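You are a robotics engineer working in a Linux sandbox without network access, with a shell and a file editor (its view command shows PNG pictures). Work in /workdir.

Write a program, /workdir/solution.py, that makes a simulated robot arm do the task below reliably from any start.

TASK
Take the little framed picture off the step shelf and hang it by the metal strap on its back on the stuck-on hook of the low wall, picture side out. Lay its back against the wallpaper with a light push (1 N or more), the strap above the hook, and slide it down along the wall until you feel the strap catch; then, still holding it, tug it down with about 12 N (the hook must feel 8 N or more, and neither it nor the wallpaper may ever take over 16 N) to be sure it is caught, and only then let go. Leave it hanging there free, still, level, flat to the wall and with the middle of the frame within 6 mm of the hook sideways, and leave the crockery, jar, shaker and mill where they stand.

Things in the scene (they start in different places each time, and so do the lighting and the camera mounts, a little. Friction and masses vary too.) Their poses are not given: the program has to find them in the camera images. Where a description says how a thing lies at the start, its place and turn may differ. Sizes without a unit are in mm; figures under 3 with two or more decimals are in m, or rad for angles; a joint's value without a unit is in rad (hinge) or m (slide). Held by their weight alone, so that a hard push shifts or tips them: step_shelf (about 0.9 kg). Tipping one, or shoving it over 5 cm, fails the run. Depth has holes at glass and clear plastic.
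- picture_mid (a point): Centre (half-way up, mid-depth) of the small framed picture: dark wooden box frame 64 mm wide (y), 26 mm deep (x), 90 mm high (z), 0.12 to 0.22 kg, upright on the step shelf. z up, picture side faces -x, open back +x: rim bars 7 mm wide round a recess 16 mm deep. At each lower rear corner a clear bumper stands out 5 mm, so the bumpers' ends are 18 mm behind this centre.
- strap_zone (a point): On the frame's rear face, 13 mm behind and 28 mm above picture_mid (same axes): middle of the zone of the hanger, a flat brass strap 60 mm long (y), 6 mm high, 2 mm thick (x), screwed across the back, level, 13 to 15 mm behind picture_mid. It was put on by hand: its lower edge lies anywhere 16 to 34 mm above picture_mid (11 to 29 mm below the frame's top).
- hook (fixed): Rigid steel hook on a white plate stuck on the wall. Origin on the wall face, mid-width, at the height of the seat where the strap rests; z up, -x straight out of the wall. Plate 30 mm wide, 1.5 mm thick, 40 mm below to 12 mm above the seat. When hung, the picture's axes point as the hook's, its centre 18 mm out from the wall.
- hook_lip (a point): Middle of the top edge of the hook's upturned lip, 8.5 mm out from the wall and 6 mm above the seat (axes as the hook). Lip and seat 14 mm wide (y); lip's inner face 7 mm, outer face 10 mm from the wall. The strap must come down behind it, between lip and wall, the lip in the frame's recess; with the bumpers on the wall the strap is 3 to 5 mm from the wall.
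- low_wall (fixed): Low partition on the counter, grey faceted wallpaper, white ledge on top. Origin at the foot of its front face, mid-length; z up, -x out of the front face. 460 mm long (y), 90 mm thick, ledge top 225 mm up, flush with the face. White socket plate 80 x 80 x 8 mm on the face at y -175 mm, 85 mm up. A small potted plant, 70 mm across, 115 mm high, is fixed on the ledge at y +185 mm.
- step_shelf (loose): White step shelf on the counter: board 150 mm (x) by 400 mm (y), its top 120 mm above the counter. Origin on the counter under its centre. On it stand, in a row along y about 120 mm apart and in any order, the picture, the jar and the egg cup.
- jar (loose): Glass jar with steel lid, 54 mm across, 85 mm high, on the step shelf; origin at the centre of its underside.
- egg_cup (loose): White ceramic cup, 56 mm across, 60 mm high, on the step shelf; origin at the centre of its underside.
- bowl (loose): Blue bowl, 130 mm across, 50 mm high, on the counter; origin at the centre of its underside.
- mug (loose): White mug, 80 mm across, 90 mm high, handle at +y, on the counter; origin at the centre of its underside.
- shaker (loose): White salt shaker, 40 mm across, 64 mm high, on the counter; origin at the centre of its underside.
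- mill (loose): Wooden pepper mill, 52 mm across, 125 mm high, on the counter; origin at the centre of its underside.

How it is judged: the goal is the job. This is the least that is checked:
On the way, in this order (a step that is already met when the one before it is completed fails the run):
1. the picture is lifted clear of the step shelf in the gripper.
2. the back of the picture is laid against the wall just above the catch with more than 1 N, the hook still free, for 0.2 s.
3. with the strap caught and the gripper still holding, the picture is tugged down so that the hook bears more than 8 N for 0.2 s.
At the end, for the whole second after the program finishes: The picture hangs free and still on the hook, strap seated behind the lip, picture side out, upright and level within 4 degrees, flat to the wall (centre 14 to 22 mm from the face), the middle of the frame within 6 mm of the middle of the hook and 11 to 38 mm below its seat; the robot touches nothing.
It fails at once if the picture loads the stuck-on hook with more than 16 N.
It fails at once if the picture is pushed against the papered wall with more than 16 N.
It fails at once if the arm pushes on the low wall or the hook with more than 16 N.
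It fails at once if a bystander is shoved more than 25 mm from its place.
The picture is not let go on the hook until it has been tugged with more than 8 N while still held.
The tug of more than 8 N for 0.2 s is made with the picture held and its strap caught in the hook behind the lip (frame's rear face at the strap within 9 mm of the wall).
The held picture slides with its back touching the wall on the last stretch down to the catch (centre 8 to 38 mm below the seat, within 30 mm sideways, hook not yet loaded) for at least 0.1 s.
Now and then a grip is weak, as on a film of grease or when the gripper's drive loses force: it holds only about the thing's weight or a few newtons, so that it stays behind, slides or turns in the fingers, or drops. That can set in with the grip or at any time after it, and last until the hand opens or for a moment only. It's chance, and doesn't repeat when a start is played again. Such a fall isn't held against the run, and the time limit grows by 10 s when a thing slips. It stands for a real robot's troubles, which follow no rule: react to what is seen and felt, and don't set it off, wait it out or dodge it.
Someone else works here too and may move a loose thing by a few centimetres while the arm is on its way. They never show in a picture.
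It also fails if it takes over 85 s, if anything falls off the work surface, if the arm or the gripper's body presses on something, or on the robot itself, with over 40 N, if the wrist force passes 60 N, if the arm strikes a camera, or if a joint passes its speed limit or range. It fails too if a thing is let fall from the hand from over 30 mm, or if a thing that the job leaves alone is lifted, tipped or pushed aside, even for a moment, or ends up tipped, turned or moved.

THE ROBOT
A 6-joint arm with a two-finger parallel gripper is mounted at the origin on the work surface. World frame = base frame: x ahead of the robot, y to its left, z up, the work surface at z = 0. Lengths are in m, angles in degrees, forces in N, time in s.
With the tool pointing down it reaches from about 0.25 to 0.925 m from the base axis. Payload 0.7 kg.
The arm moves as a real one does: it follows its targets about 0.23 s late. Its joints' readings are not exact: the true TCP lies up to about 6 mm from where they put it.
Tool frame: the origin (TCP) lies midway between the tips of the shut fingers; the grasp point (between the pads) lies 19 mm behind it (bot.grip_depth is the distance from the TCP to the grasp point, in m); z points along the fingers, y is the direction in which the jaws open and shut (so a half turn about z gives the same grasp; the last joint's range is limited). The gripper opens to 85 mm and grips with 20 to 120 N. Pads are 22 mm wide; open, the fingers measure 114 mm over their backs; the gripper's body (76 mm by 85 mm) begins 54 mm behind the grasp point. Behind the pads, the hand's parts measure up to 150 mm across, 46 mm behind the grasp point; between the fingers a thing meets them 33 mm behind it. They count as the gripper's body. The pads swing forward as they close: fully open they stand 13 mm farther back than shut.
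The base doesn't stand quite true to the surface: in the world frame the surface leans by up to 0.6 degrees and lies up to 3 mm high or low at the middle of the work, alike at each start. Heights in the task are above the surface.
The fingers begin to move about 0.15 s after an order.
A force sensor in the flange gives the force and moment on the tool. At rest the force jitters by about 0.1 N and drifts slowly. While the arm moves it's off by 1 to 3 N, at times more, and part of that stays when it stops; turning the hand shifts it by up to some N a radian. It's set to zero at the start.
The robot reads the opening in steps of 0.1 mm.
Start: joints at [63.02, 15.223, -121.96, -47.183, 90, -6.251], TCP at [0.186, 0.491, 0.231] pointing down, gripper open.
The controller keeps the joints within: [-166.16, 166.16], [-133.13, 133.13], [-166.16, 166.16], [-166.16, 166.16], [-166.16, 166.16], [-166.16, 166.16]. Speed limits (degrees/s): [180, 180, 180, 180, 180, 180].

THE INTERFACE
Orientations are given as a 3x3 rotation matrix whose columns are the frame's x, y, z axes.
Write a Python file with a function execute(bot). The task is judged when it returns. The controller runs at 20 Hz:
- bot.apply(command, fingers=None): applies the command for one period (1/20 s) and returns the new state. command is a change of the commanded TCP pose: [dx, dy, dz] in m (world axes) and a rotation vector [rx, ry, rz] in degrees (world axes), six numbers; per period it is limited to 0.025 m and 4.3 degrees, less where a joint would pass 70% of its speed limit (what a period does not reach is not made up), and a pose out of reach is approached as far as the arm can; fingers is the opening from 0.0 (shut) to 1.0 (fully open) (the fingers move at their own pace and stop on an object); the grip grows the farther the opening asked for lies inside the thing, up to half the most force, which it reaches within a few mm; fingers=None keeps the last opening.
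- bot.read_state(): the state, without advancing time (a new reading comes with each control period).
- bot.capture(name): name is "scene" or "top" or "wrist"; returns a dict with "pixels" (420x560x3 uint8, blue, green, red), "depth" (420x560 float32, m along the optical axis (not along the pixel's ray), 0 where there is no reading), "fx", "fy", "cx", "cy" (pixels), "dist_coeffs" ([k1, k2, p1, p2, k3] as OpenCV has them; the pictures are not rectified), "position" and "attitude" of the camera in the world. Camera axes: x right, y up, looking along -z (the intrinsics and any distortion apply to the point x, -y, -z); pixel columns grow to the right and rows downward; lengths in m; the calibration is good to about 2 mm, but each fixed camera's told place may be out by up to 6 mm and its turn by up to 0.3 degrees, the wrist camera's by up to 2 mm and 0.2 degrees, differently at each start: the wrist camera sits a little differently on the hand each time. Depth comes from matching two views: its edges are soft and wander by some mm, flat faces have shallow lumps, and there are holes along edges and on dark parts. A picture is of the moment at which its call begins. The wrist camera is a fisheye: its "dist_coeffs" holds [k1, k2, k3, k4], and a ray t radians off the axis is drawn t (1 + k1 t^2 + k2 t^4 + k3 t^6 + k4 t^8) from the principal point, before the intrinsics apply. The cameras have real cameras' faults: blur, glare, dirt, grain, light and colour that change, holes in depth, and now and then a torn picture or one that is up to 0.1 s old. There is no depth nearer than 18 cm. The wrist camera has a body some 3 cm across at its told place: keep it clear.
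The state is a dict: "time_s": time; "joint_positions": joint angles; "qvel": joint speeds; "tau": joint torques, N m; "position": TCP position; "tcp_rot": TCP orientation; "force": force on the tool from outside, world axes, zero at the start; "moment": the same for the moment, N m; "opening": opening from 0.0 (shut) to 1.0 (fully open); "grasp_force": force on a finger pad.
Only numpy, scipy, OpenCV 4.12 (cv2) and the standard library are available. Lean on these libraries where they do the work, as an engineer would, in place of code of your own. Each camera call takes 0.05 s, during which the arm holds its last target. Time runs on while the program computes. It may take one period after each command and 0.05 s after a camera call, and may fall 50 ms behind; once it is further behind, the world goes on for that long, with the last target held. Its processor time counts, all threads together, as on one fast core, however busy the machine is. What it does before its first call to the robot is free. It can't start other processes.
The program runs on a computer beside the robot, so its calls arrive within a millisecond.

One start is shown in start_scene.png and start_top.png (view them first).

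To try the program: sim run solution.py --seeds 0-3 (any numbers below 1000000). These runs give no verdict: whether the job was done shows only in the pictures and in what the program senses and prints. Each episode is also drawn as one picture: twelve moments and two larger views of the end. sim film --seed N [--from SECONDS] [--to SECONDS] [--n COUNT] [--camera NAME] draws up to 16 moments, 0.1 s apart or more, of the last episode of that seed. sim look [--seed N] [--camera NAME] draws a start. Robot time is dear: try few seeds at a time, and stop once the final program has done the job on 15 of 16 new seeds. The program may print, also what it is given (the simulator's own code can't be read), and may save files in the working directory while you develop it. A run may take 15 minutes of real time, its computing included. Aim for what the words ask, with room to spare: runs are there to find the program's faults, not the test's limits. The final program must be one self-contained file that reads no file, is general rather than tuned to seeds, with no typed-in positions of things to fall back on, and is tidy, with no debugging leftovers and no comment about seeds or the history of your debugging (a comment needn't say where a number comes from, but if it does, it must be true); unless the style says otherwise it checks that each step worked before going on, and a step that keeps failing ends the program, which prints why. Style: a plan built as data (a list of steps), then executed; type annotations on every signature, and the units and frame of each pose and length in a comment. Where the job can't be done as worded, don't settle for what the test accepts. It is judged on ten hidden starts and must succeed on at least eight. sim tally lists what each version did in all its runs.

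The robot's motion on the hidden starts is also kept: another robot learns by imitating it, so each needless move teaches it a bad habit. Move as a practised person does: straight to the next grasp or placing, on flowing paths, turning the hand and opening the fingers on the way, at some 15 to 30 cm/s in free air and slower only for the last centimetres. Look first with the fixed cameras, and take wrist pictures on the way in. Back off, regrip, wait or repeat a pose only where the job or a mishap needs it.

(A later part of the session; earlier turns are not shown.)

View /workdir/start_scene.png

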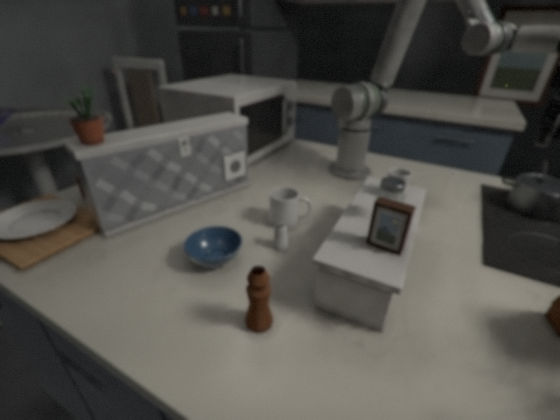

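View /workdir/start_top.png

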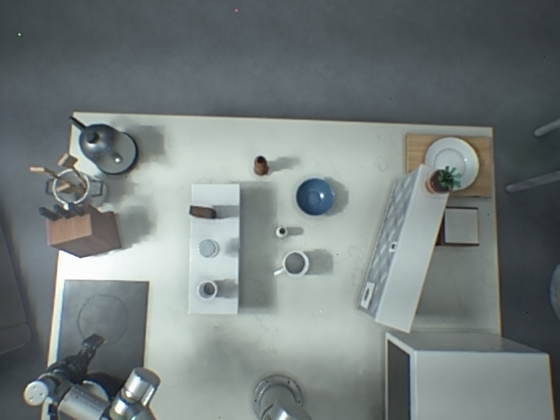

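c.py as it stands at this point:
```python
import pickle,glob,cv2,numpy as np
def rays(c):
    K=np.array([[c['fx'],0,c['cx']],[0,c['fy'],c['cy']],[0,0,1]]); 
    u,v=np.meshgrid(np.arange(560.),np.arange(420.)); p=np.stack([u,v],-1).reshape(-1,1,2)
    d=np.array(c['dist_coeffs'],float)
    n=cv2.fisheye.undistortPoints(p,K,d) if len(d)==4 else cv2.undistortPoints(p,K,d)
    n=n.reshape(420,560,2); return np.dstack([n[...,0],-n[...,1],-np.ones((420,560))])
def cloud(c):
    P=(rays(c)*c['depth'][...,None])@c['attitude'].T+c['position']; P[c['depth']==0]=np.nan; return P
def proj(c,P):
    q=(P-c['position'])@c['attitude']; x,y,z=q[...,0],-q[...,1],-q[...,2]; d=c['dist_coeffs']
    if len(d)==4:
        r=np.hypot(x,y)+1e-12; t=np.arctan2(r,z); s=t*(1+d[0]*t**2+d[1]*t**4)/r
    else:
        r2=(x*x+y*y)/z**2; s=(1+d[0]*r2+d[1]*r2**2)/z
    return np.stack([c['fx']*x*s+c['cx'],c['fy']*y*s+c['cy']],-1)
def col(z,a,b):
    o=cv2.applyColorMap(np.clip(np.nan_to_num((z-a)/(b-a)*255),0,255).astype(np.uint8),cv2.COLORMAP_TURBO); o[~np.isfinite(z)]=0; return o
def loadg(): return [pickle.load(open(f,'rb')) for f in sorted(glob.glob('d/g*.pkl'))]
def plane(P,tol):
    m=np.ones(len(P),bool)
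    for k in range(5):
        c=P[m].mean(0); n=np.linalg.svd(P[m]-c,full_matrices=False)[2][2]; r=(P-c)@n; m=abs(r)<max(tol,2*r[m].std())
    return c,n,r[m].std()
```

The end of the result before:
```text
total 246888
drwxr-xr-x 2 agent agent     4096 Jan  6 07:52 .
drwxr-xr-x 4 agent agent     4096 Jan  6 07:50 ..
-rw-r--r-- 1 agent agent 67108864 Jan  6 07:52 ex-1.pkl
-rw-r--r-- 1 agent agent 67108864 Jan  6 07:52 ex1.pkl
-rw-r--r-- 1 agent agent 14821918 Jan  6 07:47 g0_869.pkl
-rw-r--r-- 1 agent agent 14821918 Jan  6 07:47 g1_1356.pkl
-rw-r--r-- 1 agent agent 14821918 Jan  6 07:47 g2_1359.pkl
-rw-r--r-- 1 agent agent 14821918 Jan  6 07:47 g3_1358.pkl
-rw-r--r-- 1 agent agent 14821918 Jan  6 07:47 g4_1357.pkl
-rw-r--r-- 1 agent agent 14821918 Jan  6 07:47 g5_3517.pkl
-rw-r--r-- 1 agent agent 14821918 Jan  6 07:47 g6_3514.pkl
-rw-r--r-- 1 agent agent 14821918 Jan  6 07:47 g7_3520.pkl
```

```bash
cd /workdir; cat > sal.py <<'E'
import pickle
from c import *
np.set_printoptions(precision=4,suppress=True,linewidth=200)
for f in (1,-1):
    u=pickle._Unpickler(open(f'd/ex{f}.pkl','rb'))
    try: u.load()
    except Exception as e: print(type(e))
    ds=[v for v in u.memo.values() if isinstance(v,dict)]
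    log=[v for v in ds if 'cp' in v]; caps=[v for v in ds if 'pixels' in v and 'tag' in v]
    print(len(log),[c['tag'] for c in caps])
    pickle.dump(dict(log=log,caps=caps),open(f'd/e{f}.pkl','wb'))
    w=[c for c in caps if c['name']=='wrist']; w=w[-30::2][:15]
    ims=[cv2.putText(c['pixels'][20:340,80:480].copy(),c['tag'],(5,20),0,.7,(0,0,255),2) for c in w]+[np.zeros((320,400,3),np.uint8)]*16
    cv2.imwrite(f'pics/e{f}.png',np.vstack([np.hstack(ims[i:i+4]) for i in range(0,16,4)]))
E
python3 sal.py; rm d/ex*.pkl
```

View /workdir/pics/e1.png

View /workdir/pics/e-1.png

```text
<class 'EOFError'>
672 ['', '', '', 'go', 'go', 'go', 'go', 'go', 'go', 'go', 'go', 'go', 'go', 'above', 'above', 'down', 'down', 'down', 'down', 'down', 'down', 'down', 'at', 'close', 'lift', 'lift', 'lift', 'lift', 'carry', 'carry', 'carry', 'carry', 'carry', 'carry', 'carry', 'carry', 'carry', 'carry', 'carry', 'carry']
<class 'EOFError'>
656 ['', '', '', 'go', 'go', 'go', 'go', 'go', 'go', 'go', 'go', 'go', 'go', 'go', 'go', 'go', 'go', 'go', 'go', 'go', 'go', 'above', 'above', 'down', 'down', 'down', 'down', 'down', 'down', 'down', 'at', 'close', 'lift', 'lift', 'lift', 'lift', 'carry', 'carry', 'carry', 'carry']
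```

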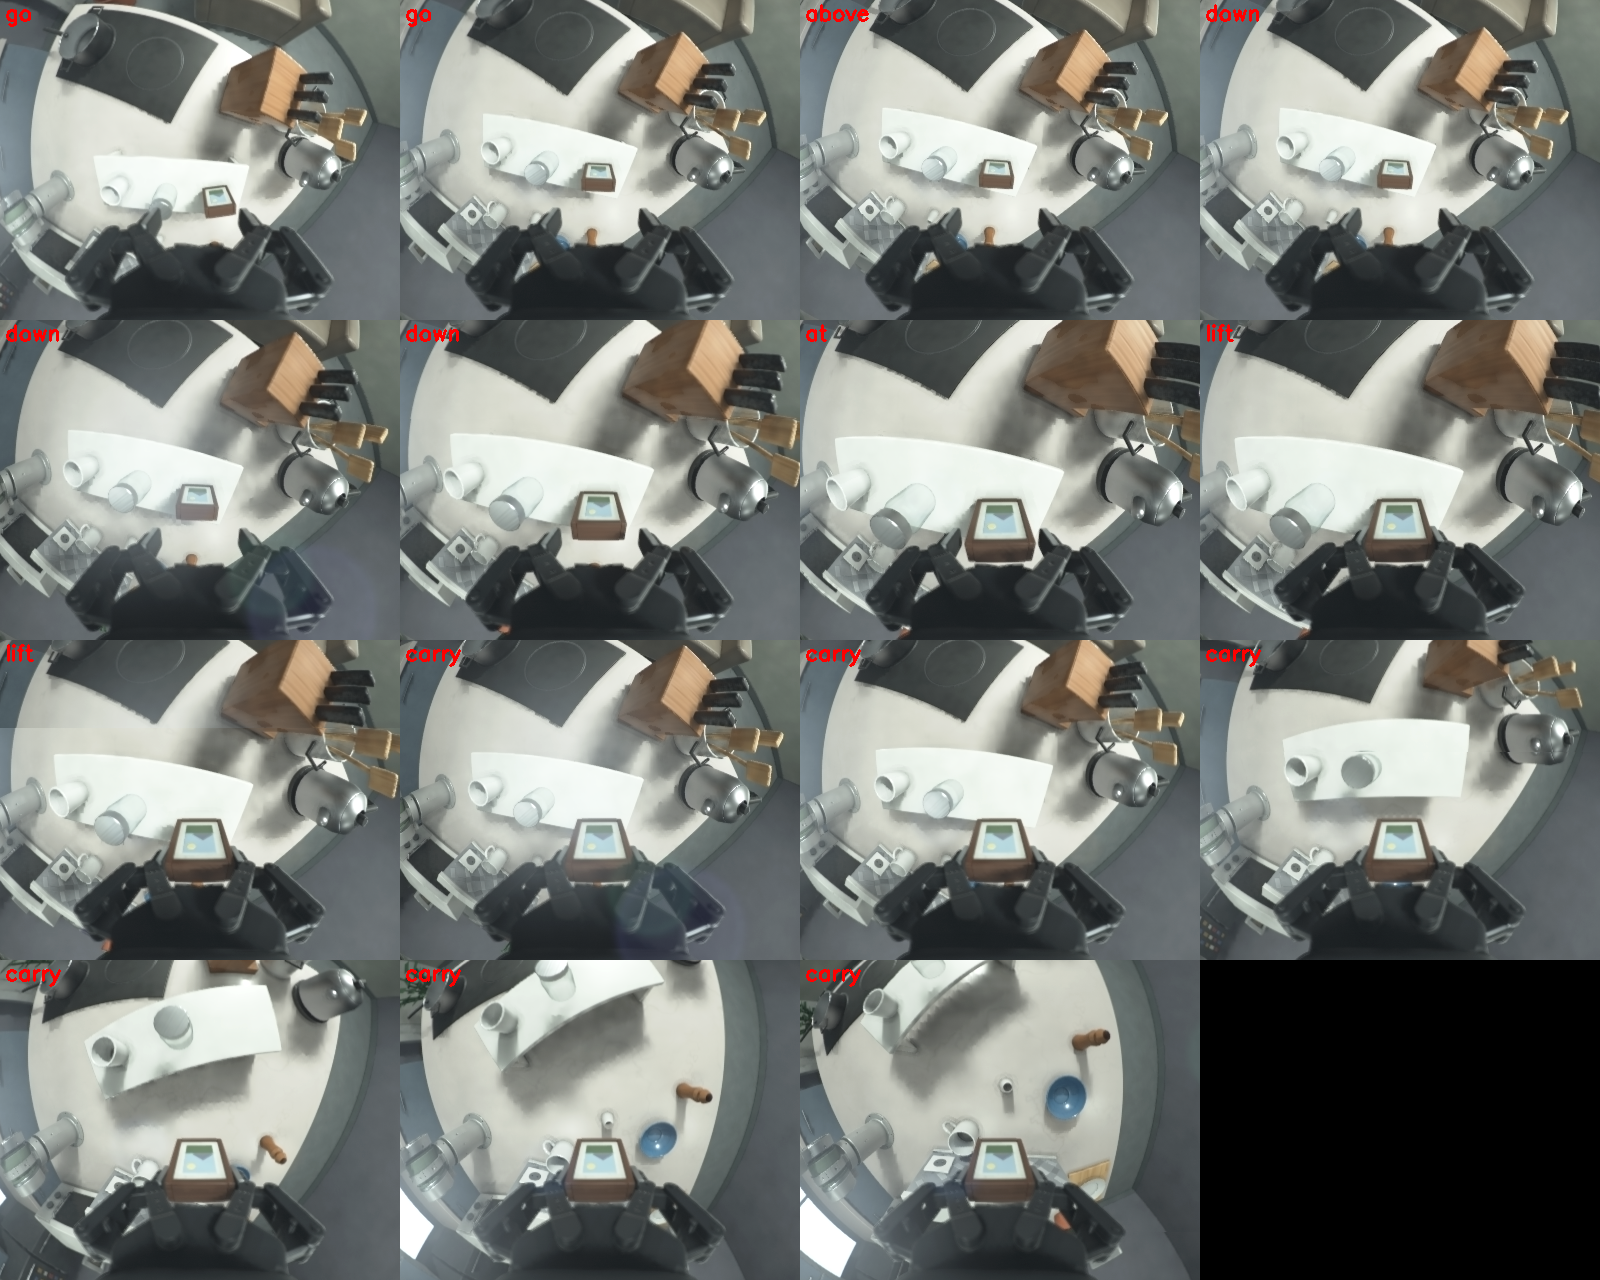

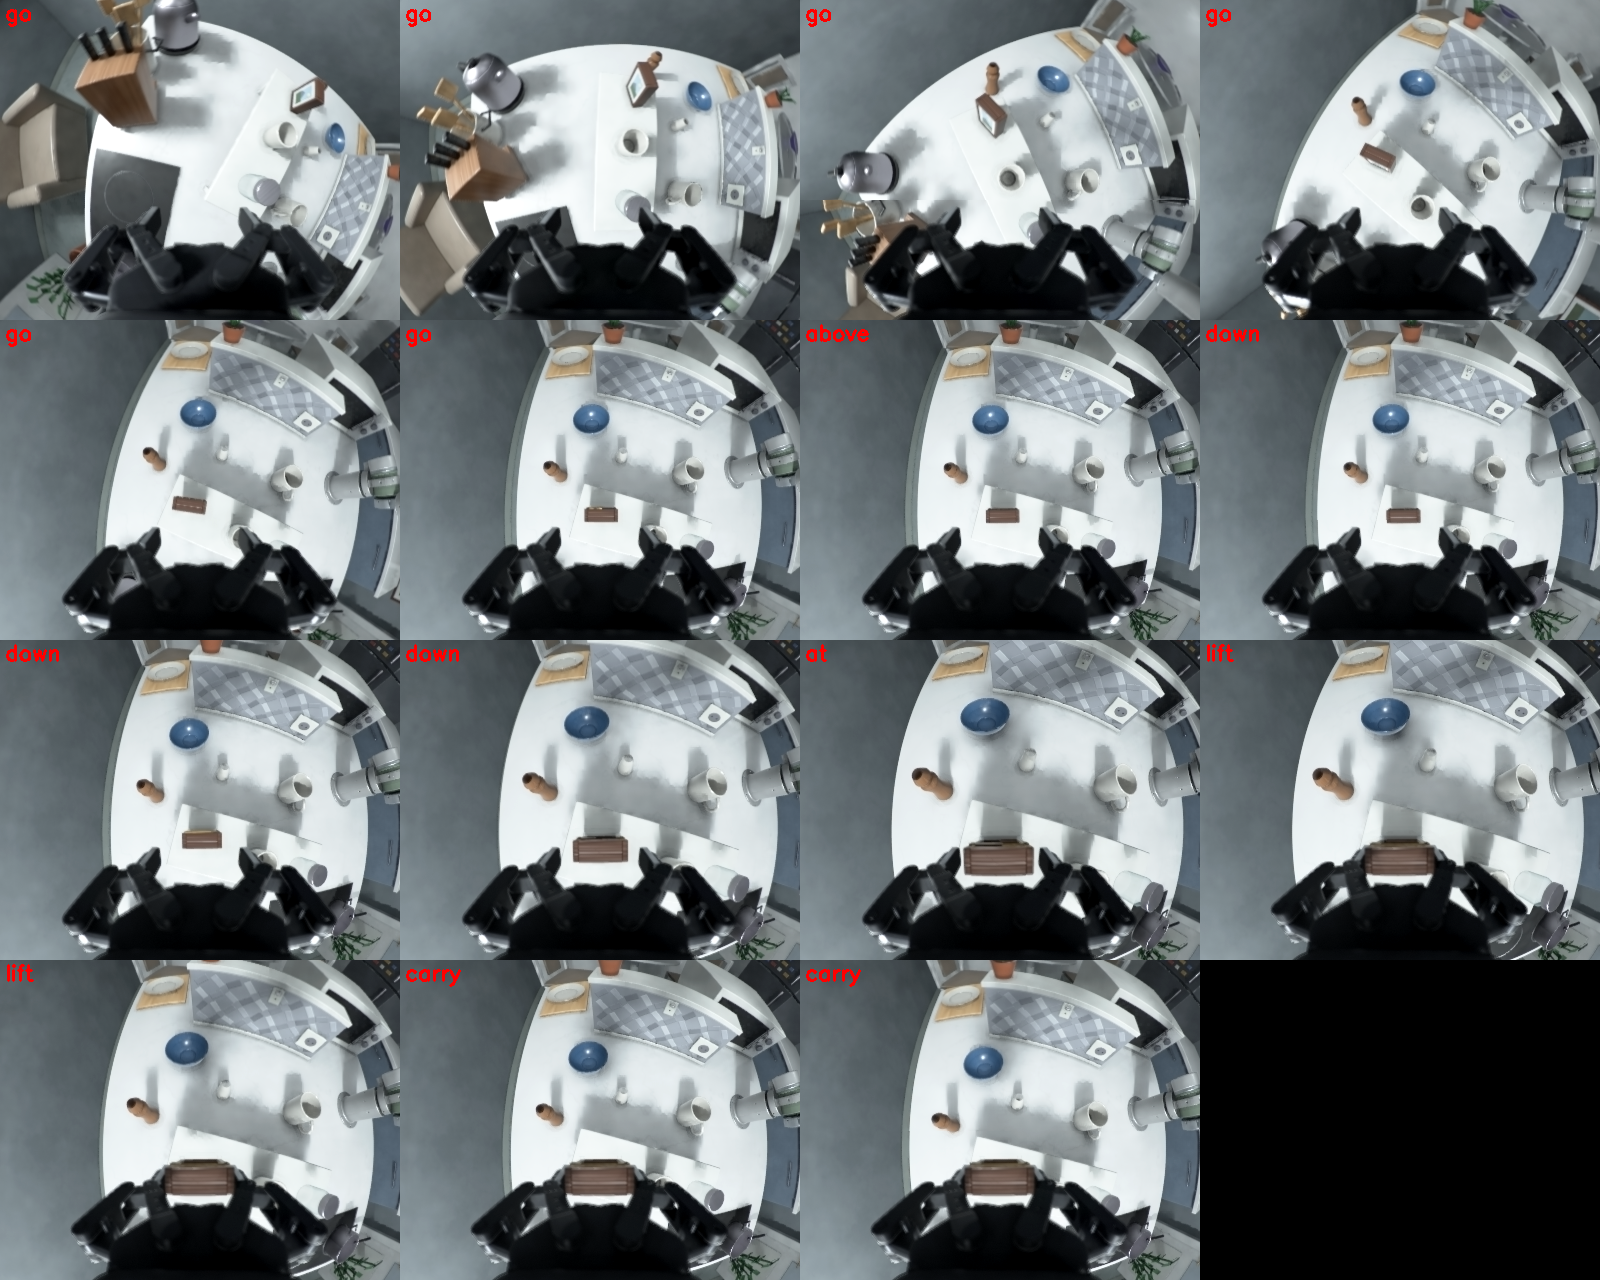

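```bash
cd /workdir; cat > pl.py <<'E'
import cv2,numpy as np
def plot(t,series,tags=None,w=1600,h=230):
    out=[]
    for name,Y in series:
        Y=np.asarray(Y,float).reshape(len(t),-1); im=np.full((h,w,3),255,np.uint8); lo,hi=np.nanmin(Y),np.nanmax(Y)+1e-9
        X=(t-t[0])/(t[-1]-t[0])*(w-60)+55; f=lambda y:(h-10-(y-lo)/(hi-lo)*(h-30))
        st=10**np.floor(np.log10((hi-lo)/3)); st*=5 if (hi-lo)/st>20 else 2 if (hi-lo)/st>10 else 1
        for y in np.arange(np.ceil(lo/st)*st,hi,st): cv2.line(im,(50,int(f(y))),(w,int(f(y))),(225,)*3); cv2.putText(im,f'{y:.3g}',(0,int(f(y))+4),0,.4,(0,0,0))
        for s in np.arange(np.ceil(t[0]),t[-1]): x=int(np.interp(s,t,X)); cv2.line(im,(x,0),(x,h),(235,)*3); cv2.putText(im,f'{s:.0f}',(x,h-1),0,.35,(0,0,0))
        if tags:
            for i in range(1,len(t)):
                if tags[i]!=tags[i-1]: cv2.line(im,(int(X[i]),0),(int(X[i]),h),(150,)*3); cv2.putText(im,tags[i],(int(X[i]),26),0,.4,(0,0,0))
        for k in range(Y.shape[1]): cv2.polylines(im,[np.c_[X,f(Y[:,k])].astype(np.int32)],False,[(0,0,255),(0,160,0),(255,0,0),(0,150,200),(200,0,200),(0,0,0)][k],1,cv2.LINE_AA)
        cv2.putText(im,name,(60,12),0,.5,(0,0,0)); out.append(im)
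    return np.vstack(out)
E
python3 - <<'E'
from pl import *; import pickle
o=[]
for f,a in((1,2.7626),(-1,2.9107)):
    L=pickle.load(open(f'd/e{f}.pkl','rb'))['log']; n=np.array([np.sin(a),-np.cos(a),0]); B=np.c_[n,np.cross([0,0,1],n),[0,0,1]]
    g=lambda k:np.array([l[k] for l in L]); t=g('time_s'); tg=list(g('tag')); k=tg.index('touch')
    o.append(plot(t,[('F out,lat,up',g('force')@B),('M',g('moment')@B),('cmd-pos mm',np.clip((g('cp')-g('position'))@B*1e3,-3,3)),('grip',np.c_[g('grasp_force'),g('opening')*85])],tg))
    print(L[k]['joint_positions'])
cv2.imwrite('pics/f.png',np.vstack(o))
E
```

View /workdir/pics/f.png

```text
[ -25.89463506   15.57282401 -130.67437857  -57.37250622   75.08496108
  -94.33861729]
[ -25.92807346   15.63895847 -132.76294894  -61.66214274   75.30026926
   76.85455624]
```

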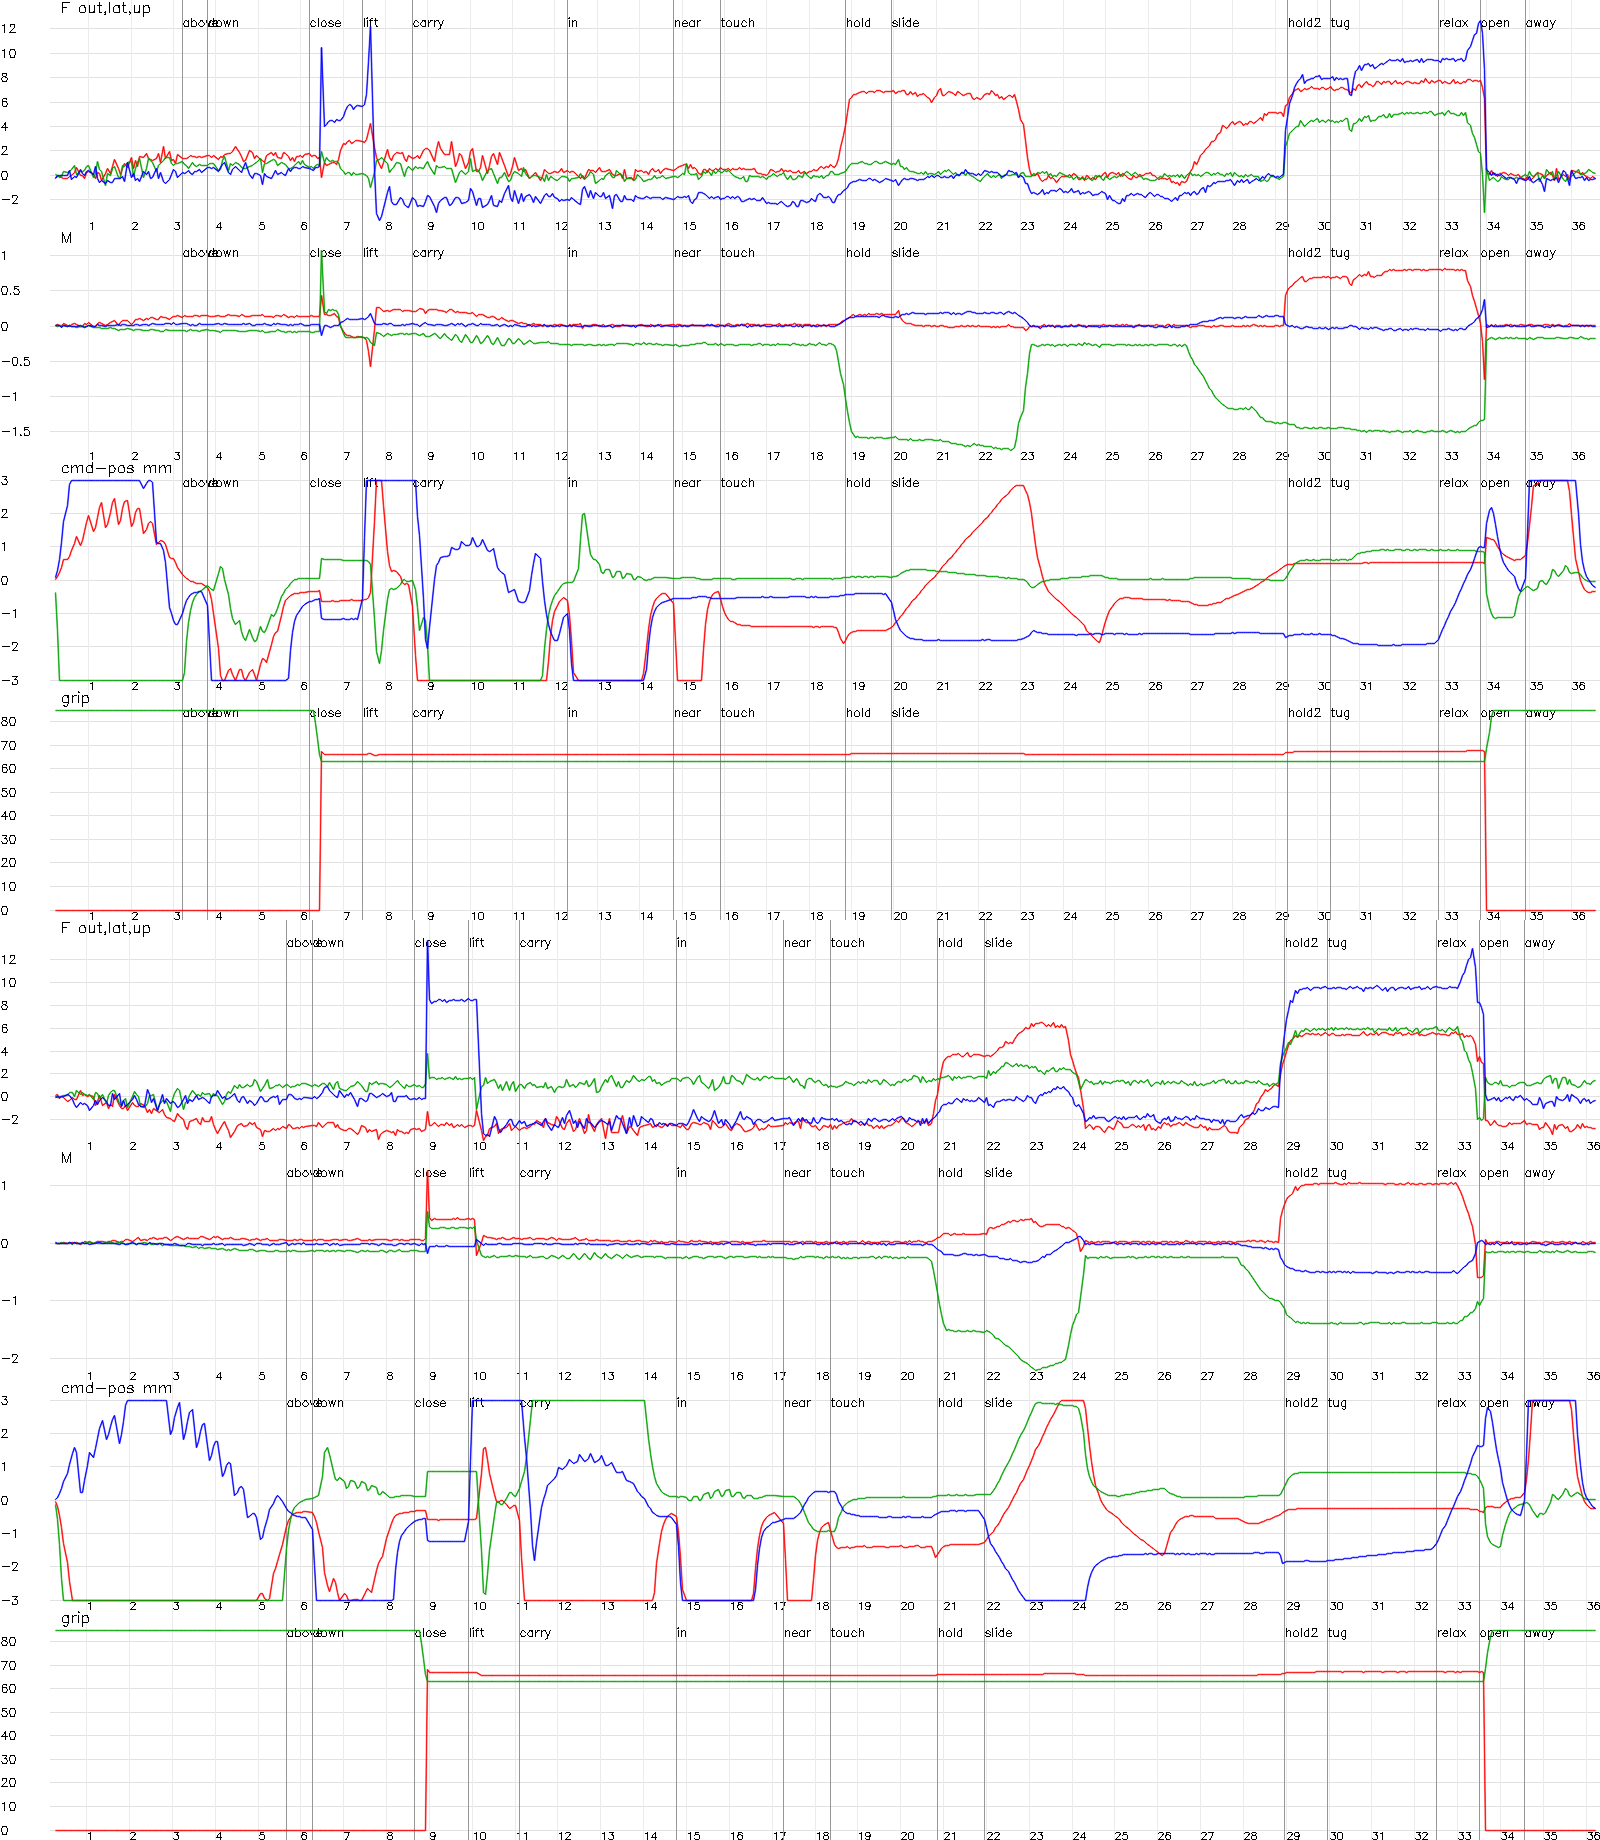

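```bash
cd /workdir; python3 - <<'E'
from pl import *; import pickle
o=[]
for f,a in((1,2.7626),(-1,2.9107)):
    L=pickle.load(open(f'd/e{f}.pkl','rb'))['log']; n=np.array([np.sin(a),-np.cos(a),0]); B=np.c_[n,np.cross([0,0,1],n),[0,0,1]]
    tg=[l['tag'] for l in L]; L=L[tg.index('hold')-20:tg.index('away')]
    g=lambda k:np.array([l[k] for l in L]); t=g('time_s'); tg=list(g('tag')); k=tg.index('hold2')
    c=(g('cp')-L[k]['position'])@B*1e3; p=(g('position')-L[k]['position'])@B*1e3; q=g('joint_positions'); 
    o.append(plot(t,[('F out,lat,up',g('force')@B),('cmd / pos  out,lat,up',np.c_[c[:,0],c[:,1],np.clip(c[:,2],-9,4),p[:,0],p[:,1],np.clip(p[:,2],-9,4)]),('qvel',g('qvel')),('tau',g('tau')-L[0]['tau'])],tg))
cv2.imwrite('pics/f.png',np.vstack(o))
E
```

View /workdir/pics/f.png

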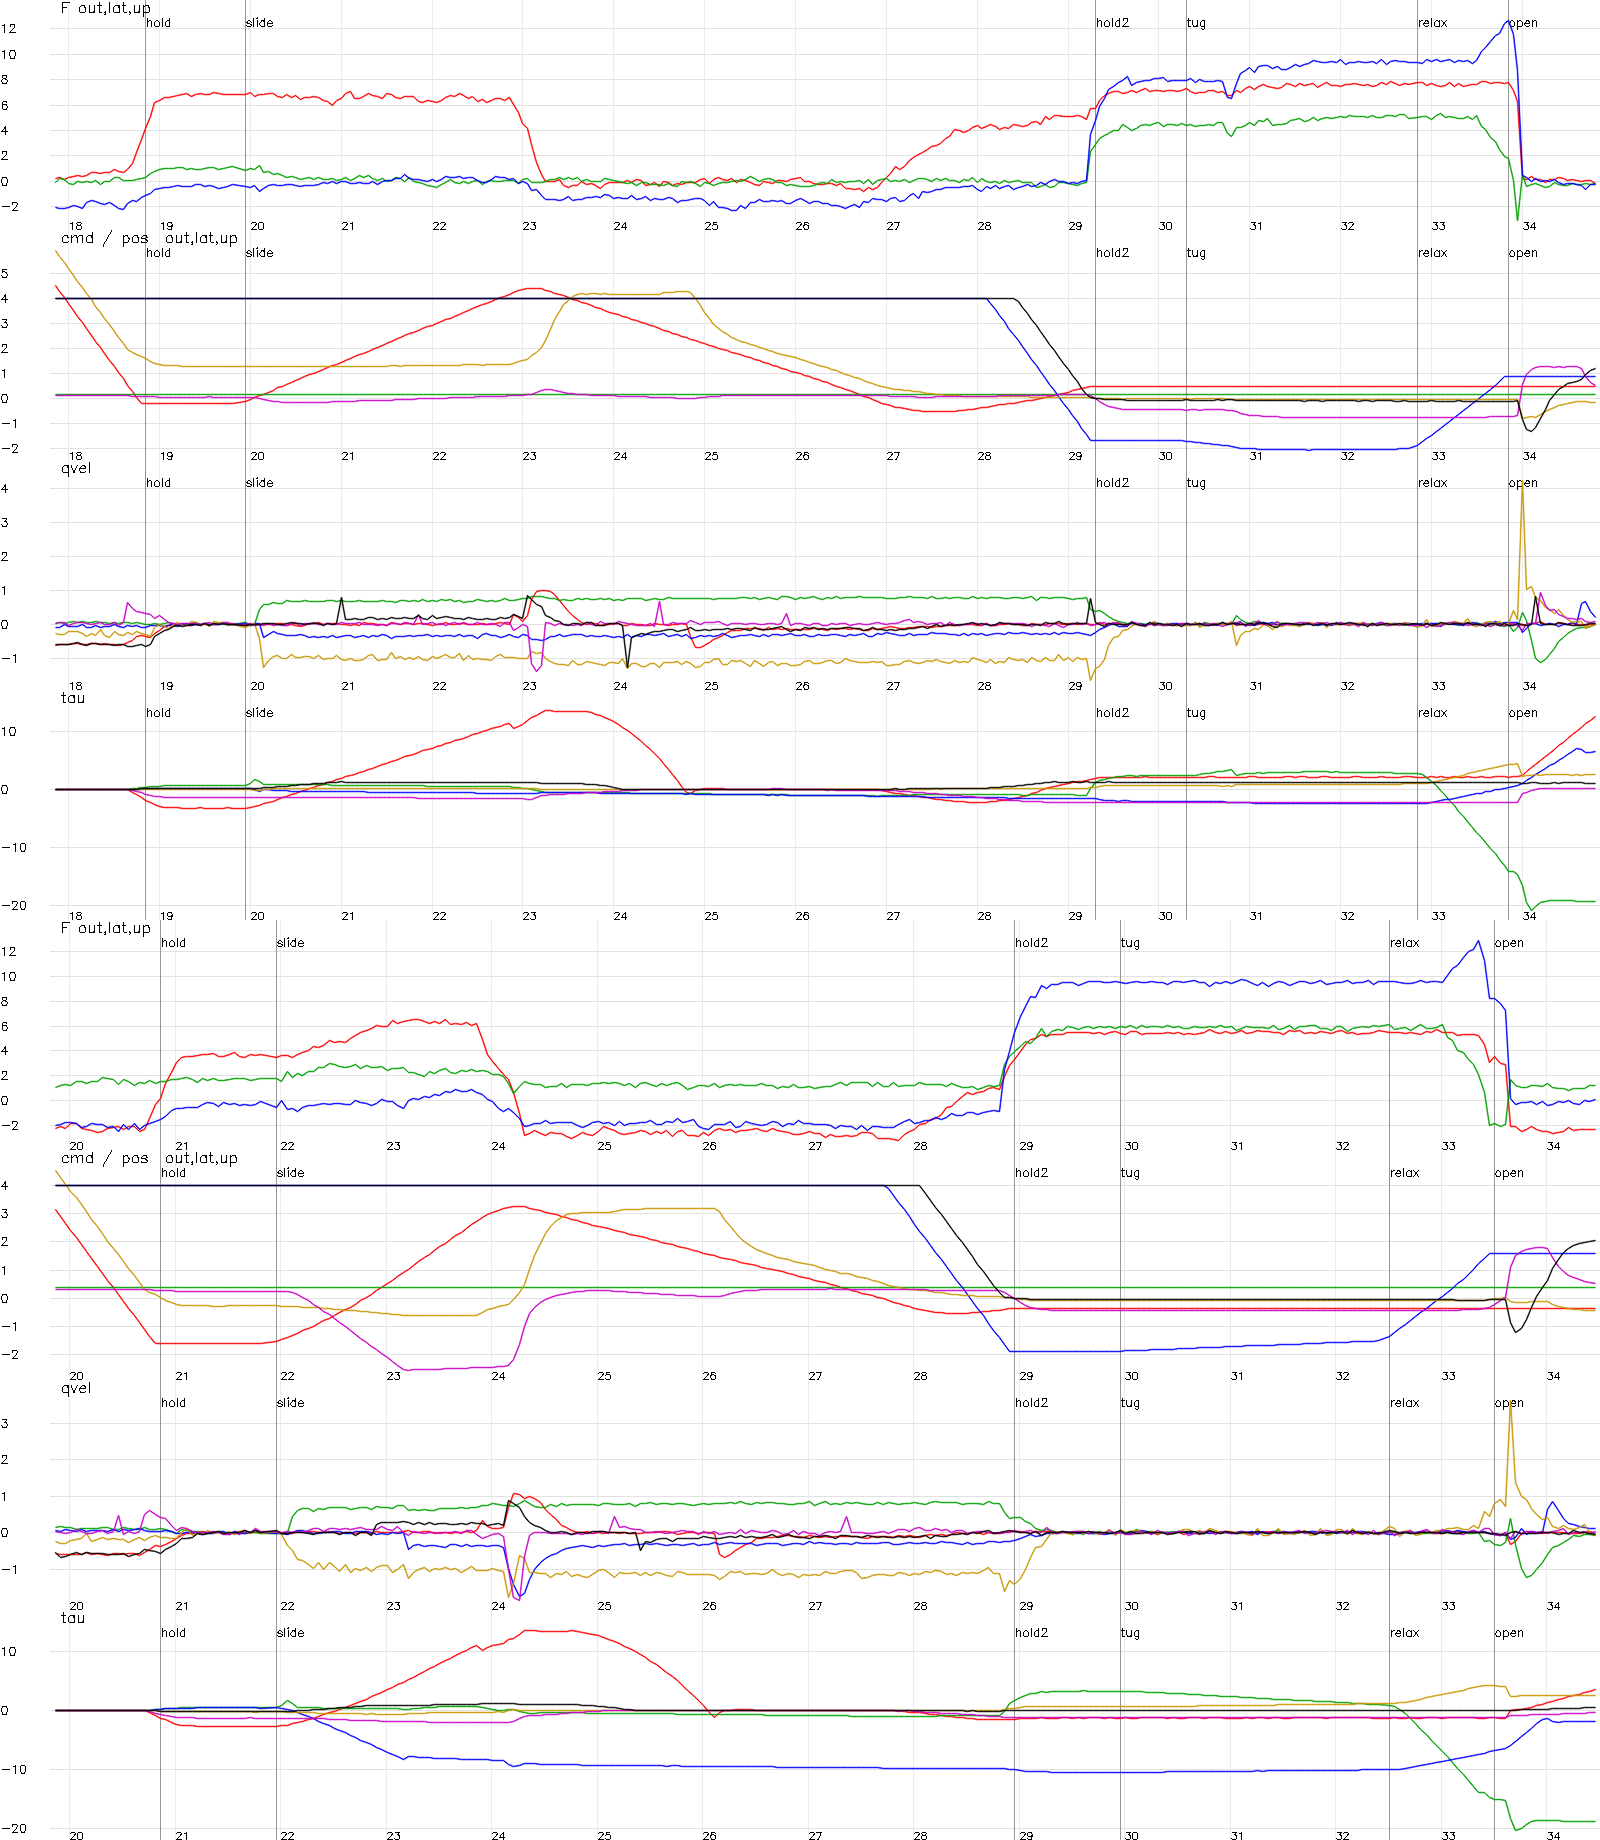

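```bash
cd /workdir; python3 - <<'E'
from c import *
from scipy.optimize import least_squares
np.set_printoptions(precision=4,suppress=True,linewidth=200)
for f in (1,-1):
    D=pickle.load(open(f'd/e{f}.pkl','rb'))
    for c in D['caps']:
        if c['name']!='wrist': continue
        P=cloud(c)[::3,::3].reshape(-1,3); r=np.linalg.norm(rays(c)[::3,::3,:2],axis=2).ravel()
        m=(abs(P[:,2])<.03)&(P[:,0]>.1)&(P[:,0]<.8)&(abs(P[:,1])<.5)&(r<2)
        cc,n,s=plane(P[m],.002); n*=np.sign(n[2]); st=c['state']
        print(c['tag'],st['position'],n,'z under tcp %.4f'%(cc[2]-n[:2]@(st['position'][:2]-cc[:2])),'%.4f'%s, (c['position']-st['position'])@st['tcp_rot'])
    L=D['log']
    def q16(p,R,d,l):
        w=p-R[:,2]*l; q1=np.arctan2(w[1],w[0])-np.arcsin(d/np.hypot(*w[:2])); a=np.array([-np.sin(q1),np.cos(q1),0]); 
        return np.degrees(q1),np.degrees(np.arctan2(a@R[:,0],-a@R[:,1]))
    r=least_squares(lambda x:[q16(l['position'],l['tcp_rot'],*x)[0]-l['joint_positions'][0] for l in L],[.05,.2]); print(r.x,abs(r.fun).max())
    for l in L[::100]: print(q16(l['position'],l['tcp_rot'],*r.x),l['joint_positions'])
E
```

```text
 [0.1857 0.4907 0.2308] [0.0126 0.0076 0.9999] z under tcp 0.0021 0.0008 [ 0.066   0.001  -0.1411]
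go [0.1857 0.4907 0.2308] [0.0134 0.0075 0.9999] z under tcp 0.0023 0.0008 [ 0.0659  0.0013 -0.1411]
go [0.1985 0.4868 0.2324] [0.0137 0.0064 0.9999] z under tcp 0.0022 0.0008 [ 0.066   0.001  -0.1411]
go [0.2274 0.4776 0.2381] [0.015  0.0037 0.9999] z under tcp 0.0023 0.0009 [ 0.0659  0.001  -0.1411]
go [0.27   0.4639 0.2481] [0.0143 0.0063 0.9999] z under tcp 0.0012 0.0008 [ 0.0659  0.001  -0.1411]
go [0.3223 0.4471 0.2608] [ 0.0179 -0.002   0.9998] z under tcp 0.0013 0.0010 [ 0.066   0.001  -0.1411]
go [0.3793 0.4286 0.2721] [0.0164 0.0059 0.9998] z under tcp -0.0001 0.0008 [ 0.066   0.001  -0.1411]
go [0.4353 0.4103 0.2832] [0.0167 0.0065 0.9998] z under tcp -0.0009 0.0008 [ 0.0659  0.001  -0.1411]
go [0.4849 0.394  0.293 ] [0.0173 0.0061 0.9998] z under tcp -0.0014 0.0008 [ 0.0659  0.001  -0.1411]
go [0.5233 0.3813 0.3005] [0.0179 0.0055 0.9998] z under tcp -0.0019 0.0009 [ 0.0659  0.001  -0.1411]
go [0.5466 0.3734 0.3041] [0.0182 0.0057 0.9998] z under tcp -0.0022 0.0009 [ 0.0659  0.001  -0.1411]
above [0.5545 0.3708 0.3031] [0.0183 0.0054 0.9998] z under tcp -0.0023 0.0009 [ 0.066   0.001  -0.1412]
above [0.5545 0.3708 0.3031] [0.0184 0.0056 0.9998] z under tcp -0.0024 0.0008 [ 0.066   0.001  -0.1411]
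down [0.555  0.3709 0.3032] [0.0184 0.0055 0.9998] z under tcp -0.0024 0.0009 [ 0.066   0.0009 -0.1412]
down [0.5568 0.3711 0.299 ] [0.0183 0.0058 0.9998] z under tcp -0.0024 0.0009 [ 0.0659  0.001  -0.1411]
down [0.5562 0.3684 0.2808] [0.0183 0.0052 0.9998] z under tcp -0.0023 0.0008 [ 0.0659  0.001  -0.1411]
down [0.5568 0.3654 0.2567] [0.0183 0.0054 0.9998] z under tcp -0.0025 0.0008 [ 0.0659  0.001  -0.1411]
down [0.5576 0.3621 0.2294] [0.0185 0.0052 0.9998] z under tcp -0.0026 0.0008 [ 0.066   0.001  -0.1411]
down [0.5584 0.3589 0.2035] [0.0183 0.0054 0.9998] z under tcp -0.0026 0.0008 [ 0.0659  0.001  -0.1411]
down [0.559  0.3565 0.1833] [0.0182 0.0053 0.9998] z under tcp -0.0027 0.0008 [ 0.0659  0.001  -0.1411]
at [0.5595 0.3549 0.1701] [0.0184 0.0053 0.9998] z under tcp -0.0027 0.0008 [ 0.0659  0.001  -0.1411]
close [0.5601 0.3549 0.1706] [0.0184 0.0055 0.9998] z under tcp -0.0027 0.0008 [ 0.066   0.001  -0.1411]
lift [0.5599 0.3547 0.1705] [0.0186 0.0055 0.9998] z under tcp -0.0027 0.0008 [ 0.0659  0.0011 -0.1411]
lift [0.5571 0.353  0.1845] [0.0183 0.0052 0.9998] z under tcp -0.0026 0.0008 [ 0.0659  0.001  -0.1411]
lift [0.559  0.3544 0.225 ] [0.0186 0.0053 0.9998] z under tcp -0.0026 0.0008 [ 0.067  0.001 -0.137]
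lift [0.5593 0.3547 0.2575] [0.0184 0.0054 0.9998] z under tcp -0.0025 0.0008 [ 0.066   0.001  -0.1411]
carry [0.5593 0.3544 0.2683] [0.0182 0.0052 0.9998] z under tcp -0.0024 0.0009 [ 0.0659  0.001  -0.1411]
carry [0.5592 0.3465 0.2719] [0.0186 0.0054 0.9998] z under tcp -0.0025 0.0008 [ 0.0659  0.001  -0.1411]
carry [0.5536 0.323  0.2711] [0.0189 0.0048 0.9998] z under tcp -0.0024 0.0009 [ 0.066   0.001  -0.1411]
carry [0.547  0.287  0.2725] [0.019  0.0043 0.9998] z under tcp -0.0023 0.0009 [ 0.066   0.001  -0.1411]
carry [0.5386 0.2398 0.2743] [0.0198 0.0038 0.9998] z under tcp -0.0022 0.0008 [ 0.0659  0.001  -0.1411]
carry [0.5284 0.1846 0.2764] [0.0203 0.0027 0.9998] z under tcp -0.0021 0.0008 [ 0.0659  0.001  -0.1411]
carry [0.5173 0.1247 0.2786] [0.0203 0.0019 0.9998] z under tcp -0.0021 0.0009 [ 0.0659  0.001  -0.1411]
carry [0.5061 0.0638 0.281 ] [0.0212 0.0003 0.9998] z under tcp -0.0021 0.0009 [ 0.0659  0.001  -0.1411]
carry [0.4958 0.0059 0.2836] [ 0.0214 -0.0008  0.9998] z under tcp -0.0020 0.0009 [ 0.066   0.001  -0.1411]
carry [ 0.4861 -0.0456  0.2856] [ 0.0219 -0.0019  0.9998] z under tcp -0.0020 0.0009 [ 0.0721 -0.0003 -0.1426]
carry [ 0.478  -0.0873  0.287 ] [ 0.0216 -0.0034  0.9998] z under tcp -0.0021 0.0009 [ 0.0659  0.001  -0.1411]
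carry [ 0.4702 -0.1161  0.2861] [ 0.0213 -0.0044  0.9998] z under tcp -0.0021 0.0009 [ 0.066   0.001  -0.1411]
[0.0572 0.2158] 2.1316282072803006e-14
(np.float64(63.019103412004675), np.float64(6.251249371886523)) [  63.0191   15.2526 -121.9865  -47.1622   90.0002   -6.2512]
(np.float64(32.2234383822737), np.float64(96.07979840235707)) [  32.2234   34.86   -103.9794  -50.4229   75.1573  -96.0798]
(np.float64(-16.19297619806355), np.float64(84.35413885856585)) [ -16.193     6.6281 -121.305   -36.6514   75.1363  -84.3541]
(np.float64(-26.81648155054908), np.float64(95.28100033666693)) [ -26.8165   15.6458 -130.7699  -57.7815   75.1369  -95.281 ]
(np.float64(-27.577260629347567), np.float64(95.84875142207707)) [ -27.5773   17.4662 -131.7198  -60.7179   75.3152  -95.8488]
(np.float64(-27.671994861765793), np.float64(96.19261308171791)) [ -27.672    21.2594 -133.3859  -66.2505   75.2065  -96.1926]
(np.float64(-27.676453761769693), np.float64(96.12308323157497)) [ -27.6765   22.5864 -133.8647  -68.2829   75.1909  -96.1231]
 [0.1857 0.4907 0.2308] [0.0158 0.0077 0.9998] z under tcp 0.0027 0.0008 [ 0.0659  0.001  -0.1411]
go [0.1857 0.4907 0.2308] [0.0158 0.0076 0.9998] z under tcp 0.0027 0.0008 [ 0.0659  0.001  -0.1411]
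go [0.1902 0.4889 0.2315] [0.0156 0.0079 0.9998] z under tcp 0.0025 0.0008 [ 0.066   0.001  -0.1411]
go [0.2019 0.4813 0.2342] [0.016  0.008  0.9998] z under tcp 0.0024 0.0007 [ 0.066   0.001  -0.1411]
go [0.2189 0.47   0.2369] [0.0162 0.0077 0.9998] z under tcp 0.0022 0.0008 [ 0.066   0.001  -0.1411]
go [0.2419 0.4561 0.2413] [0.0166 0.0076 0.9998] z under tcp 0.0019 0.0008 [ 0.066   0.001  -0.1411]
go [0.2693 0.4382 0.2456] [0.0171 0.007  0.9998] z under tcp 0.0016 0.0008 [ 0.066   0.001  -0.1411]
go [0.299  0.4157 0.2482] [0.018  0.0063 0.9998] z under tcp 0.0013 0.0008 [ 0.0659  0.001  -0.1411]
go [0.3337 0.3936 0.2542] [0.0185 0.0056 0.9998] z under tcp 0.0009 0.0008 [ 0.066   0.001  -0.1411]
go [0.3704 0.37   0.2633] [0.0191 0.0051 0.9998] z under tcp 0.0004 0.0008 [ 0.066   0.001  -0.1411]
go [0.4081 0.3459 0.2705] [0.0195 0.0043 0.9998] z under tcp 0.0000 0.0008 [ 0.066   0.001  -0.1411]
go [0.4456 0.3219 0.2769] [0.0199 0.0034 0.9998] z under tcp -0.0004 0.0008 [ 0.066   0.001  -0.1411]
go [0.4818 0.2987 0.283 ] [0.0198 0.0029 0.9998] z under tcp -0.0009 0.0008 [ 0.066   0.001  -0.1411]
go [0.5156 0.277  0.2888] [0.0199 0.0022 0.9998] z under tcp -0.0012 0.0008 [ 0.0659  0.001  -0.1411]
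go [0.5459 0.2575 0.2939] [0.0204 0.0016 0.9998] z under tcp -0.0016 0.0008 [ 0.0659  0.001  -0.1411]
go [0.5719 0.2408 0.2983] [0.0203 0.0009 0.9998] z under tcp -0.0019 0.0008 [ 0.066   0.001  -0.1411]
go [0.5928 0.2274 0.3018] [0.0199 0.001  0.9998] z under tcp -0.0022 0.0008 [ 0.0659  0.001  -0.1411]
go [0.609  0.2184 0.3032] [0.0199 0.0008 0.9998] z under tcp -0.0025 0.0008 [ 0.0649  0.0024 -0.1414]
go [0.6184 0.2132 0.3035] [0.0199 0.0009 0.9998] z under tcp -0.0026 0.0008 [ 0.066   0.001  -0.1411]
above [0.6213 0.2115 0.304 ] [0.0201 0.0008 0.9998] z under tcp -0.0026 0.0008 [ 0.0659  0.001  -0.1411]
above [0.6213 0.2115 0.304 ] [0.0201 0.0006 0.9998] z under tcp -0.0026 0.0008 [ 0.066   0.001  -0.1411]
down [0.6214 0.2114 0.3038] [0.0204 0.0007 0.9998] z under tcp -0.0027 0.0008 [ 0.0659  0.001  -0.1411]
down [0.6224 0.2111 0.2991] [0.02   0.0005 0.9998] z under tcp -0.0026 0.0008 [ 0.0659  0.001  -0.1411]
down [0.621  0.2091 0.2812] [0.0201 0.0006 0.9998] z under tcp -0.0026 0.0008 [ 0.066   0.001  -0.1411]
down [0.6201 0.2064 0.2571] [0.0205 0.0005 0.9998] z under tcp -0.0027 0.0008 [ 0.0671  0.0008 -0.1481]
down [0.6192 0.2035 0.2298] [0.0201 0.0005 0.9998] z under tcp -0.0027 0.0008 [ 0.0666  0.0009 -0.1453]
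down [0.6182 0.2007 0.2038] [0.0202 0.0004 0.9998] z under tcp -0.0028 0.0007 [ 0.066   0.001  -0.1411]
down [0.6174 0.1985 0.1834] [0.0201 0.0003 0.9998] z under tcp -0.0027 0.0007 [ 0.066   0.001  -0.1411]
at [0.6169 0.1971 0.1702] [0.0201 0.0005 0.9998] z under tcp -0.0028 0.0007 [ 0.0659  0.001  -0.1411]
close [0.6177 0.1971 0.1707] [0.0202 0.0005 0.9998] z under tcp -0.0028 0.0007 [ 0.0659  0.001  -0.1411]
lift [0.6177 0.1971 0.1706] [0.0201 0.0004 0.9998] z under tcp -0.0028 0.0007 [ 0.0659  0.001  -0.1411]
lift [0.6151 0.1963 0.1861] [0.0201 0.0005 0.9998] z under tcp -0.0027 0.0007 [ 0.0659  0.001  -0.1411]
lift [0.6166 0.1968 0.2254] [0.0202 0.0005 0.9998] z under tcp -0.0027 0.0008 [ 0.0659  0.001  -0.1411]
lift [0.6169 0.1969 0.2577] [0.02   0.0007 0.9998] z under tcp -0.0027 0.0008 [ 0.066   0.001  -0.1411]
carry [0.6167 0.1967 0.2684] [0.0202 0.0007 0.9998] z under tcp -0.0026 0.0008 [ 0.0659  0.001  -0.1411]
carry [0.6151 0.1912 0.2718] [0.0202 0.0003 0.9998] z under tcp -0.0026 0.0008 [ 0.066   0.001  -0.1411]
carry [0.6066 0.1758 0.2713] [0.0202 0.0002 0.9998] z under tcp -0.0025 0.0008 [ 0.066   0.001  -0.1411]
carry [0.5946 0.1519 0.2725] [ 0.0202 -0.0003  0.9998] z under tcp -0.0024 0.0008 [ 0.0659  0.001  -0.1411]
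[0.0572 0.2158] 1.4210854715202004e-14
(np.float64(63.02018431157903), np.float64(6.250250114457742)) [  63.0202   15.2527 -121.9867  -47.1624   90.001    -6.2503]
(np.float64(18.488648853443273), np.float64(-107.53954306663503)) [ 18.4886  25.0487 -90.1916 -20.7363  75.5979 107.5395]
(np.float64(13.014400722839667), np.float64(-104.57858761967553)) [  13.0144   21.1404 -102.8067  -30.1692   75.4438  104.5786]
(np.float64(-25.859963475267342), np.float64(-76.96469371678874)) [ -25.86     15.6274 -132.7626  -61.6225   75.2934   76.9647]
(np.float64(-27.349493565685787), np.float64(-75.43904196973487)) [ -27.3495   16.6263 -132.5138  -63.1581   75.609    75.439 ]
(np.float64(-27.248378286827627), np.float64(-75.49316352140177)) [ -27.2484   20.4555 -134.5498  -68.7319   75.4099   75.4932]
(np.float64(-27.273418872955947), np.float64(-75.46575765573512)) [ -27.2734   21.1249 -134.8016  -69.8709   75.4305   75.4658]
```

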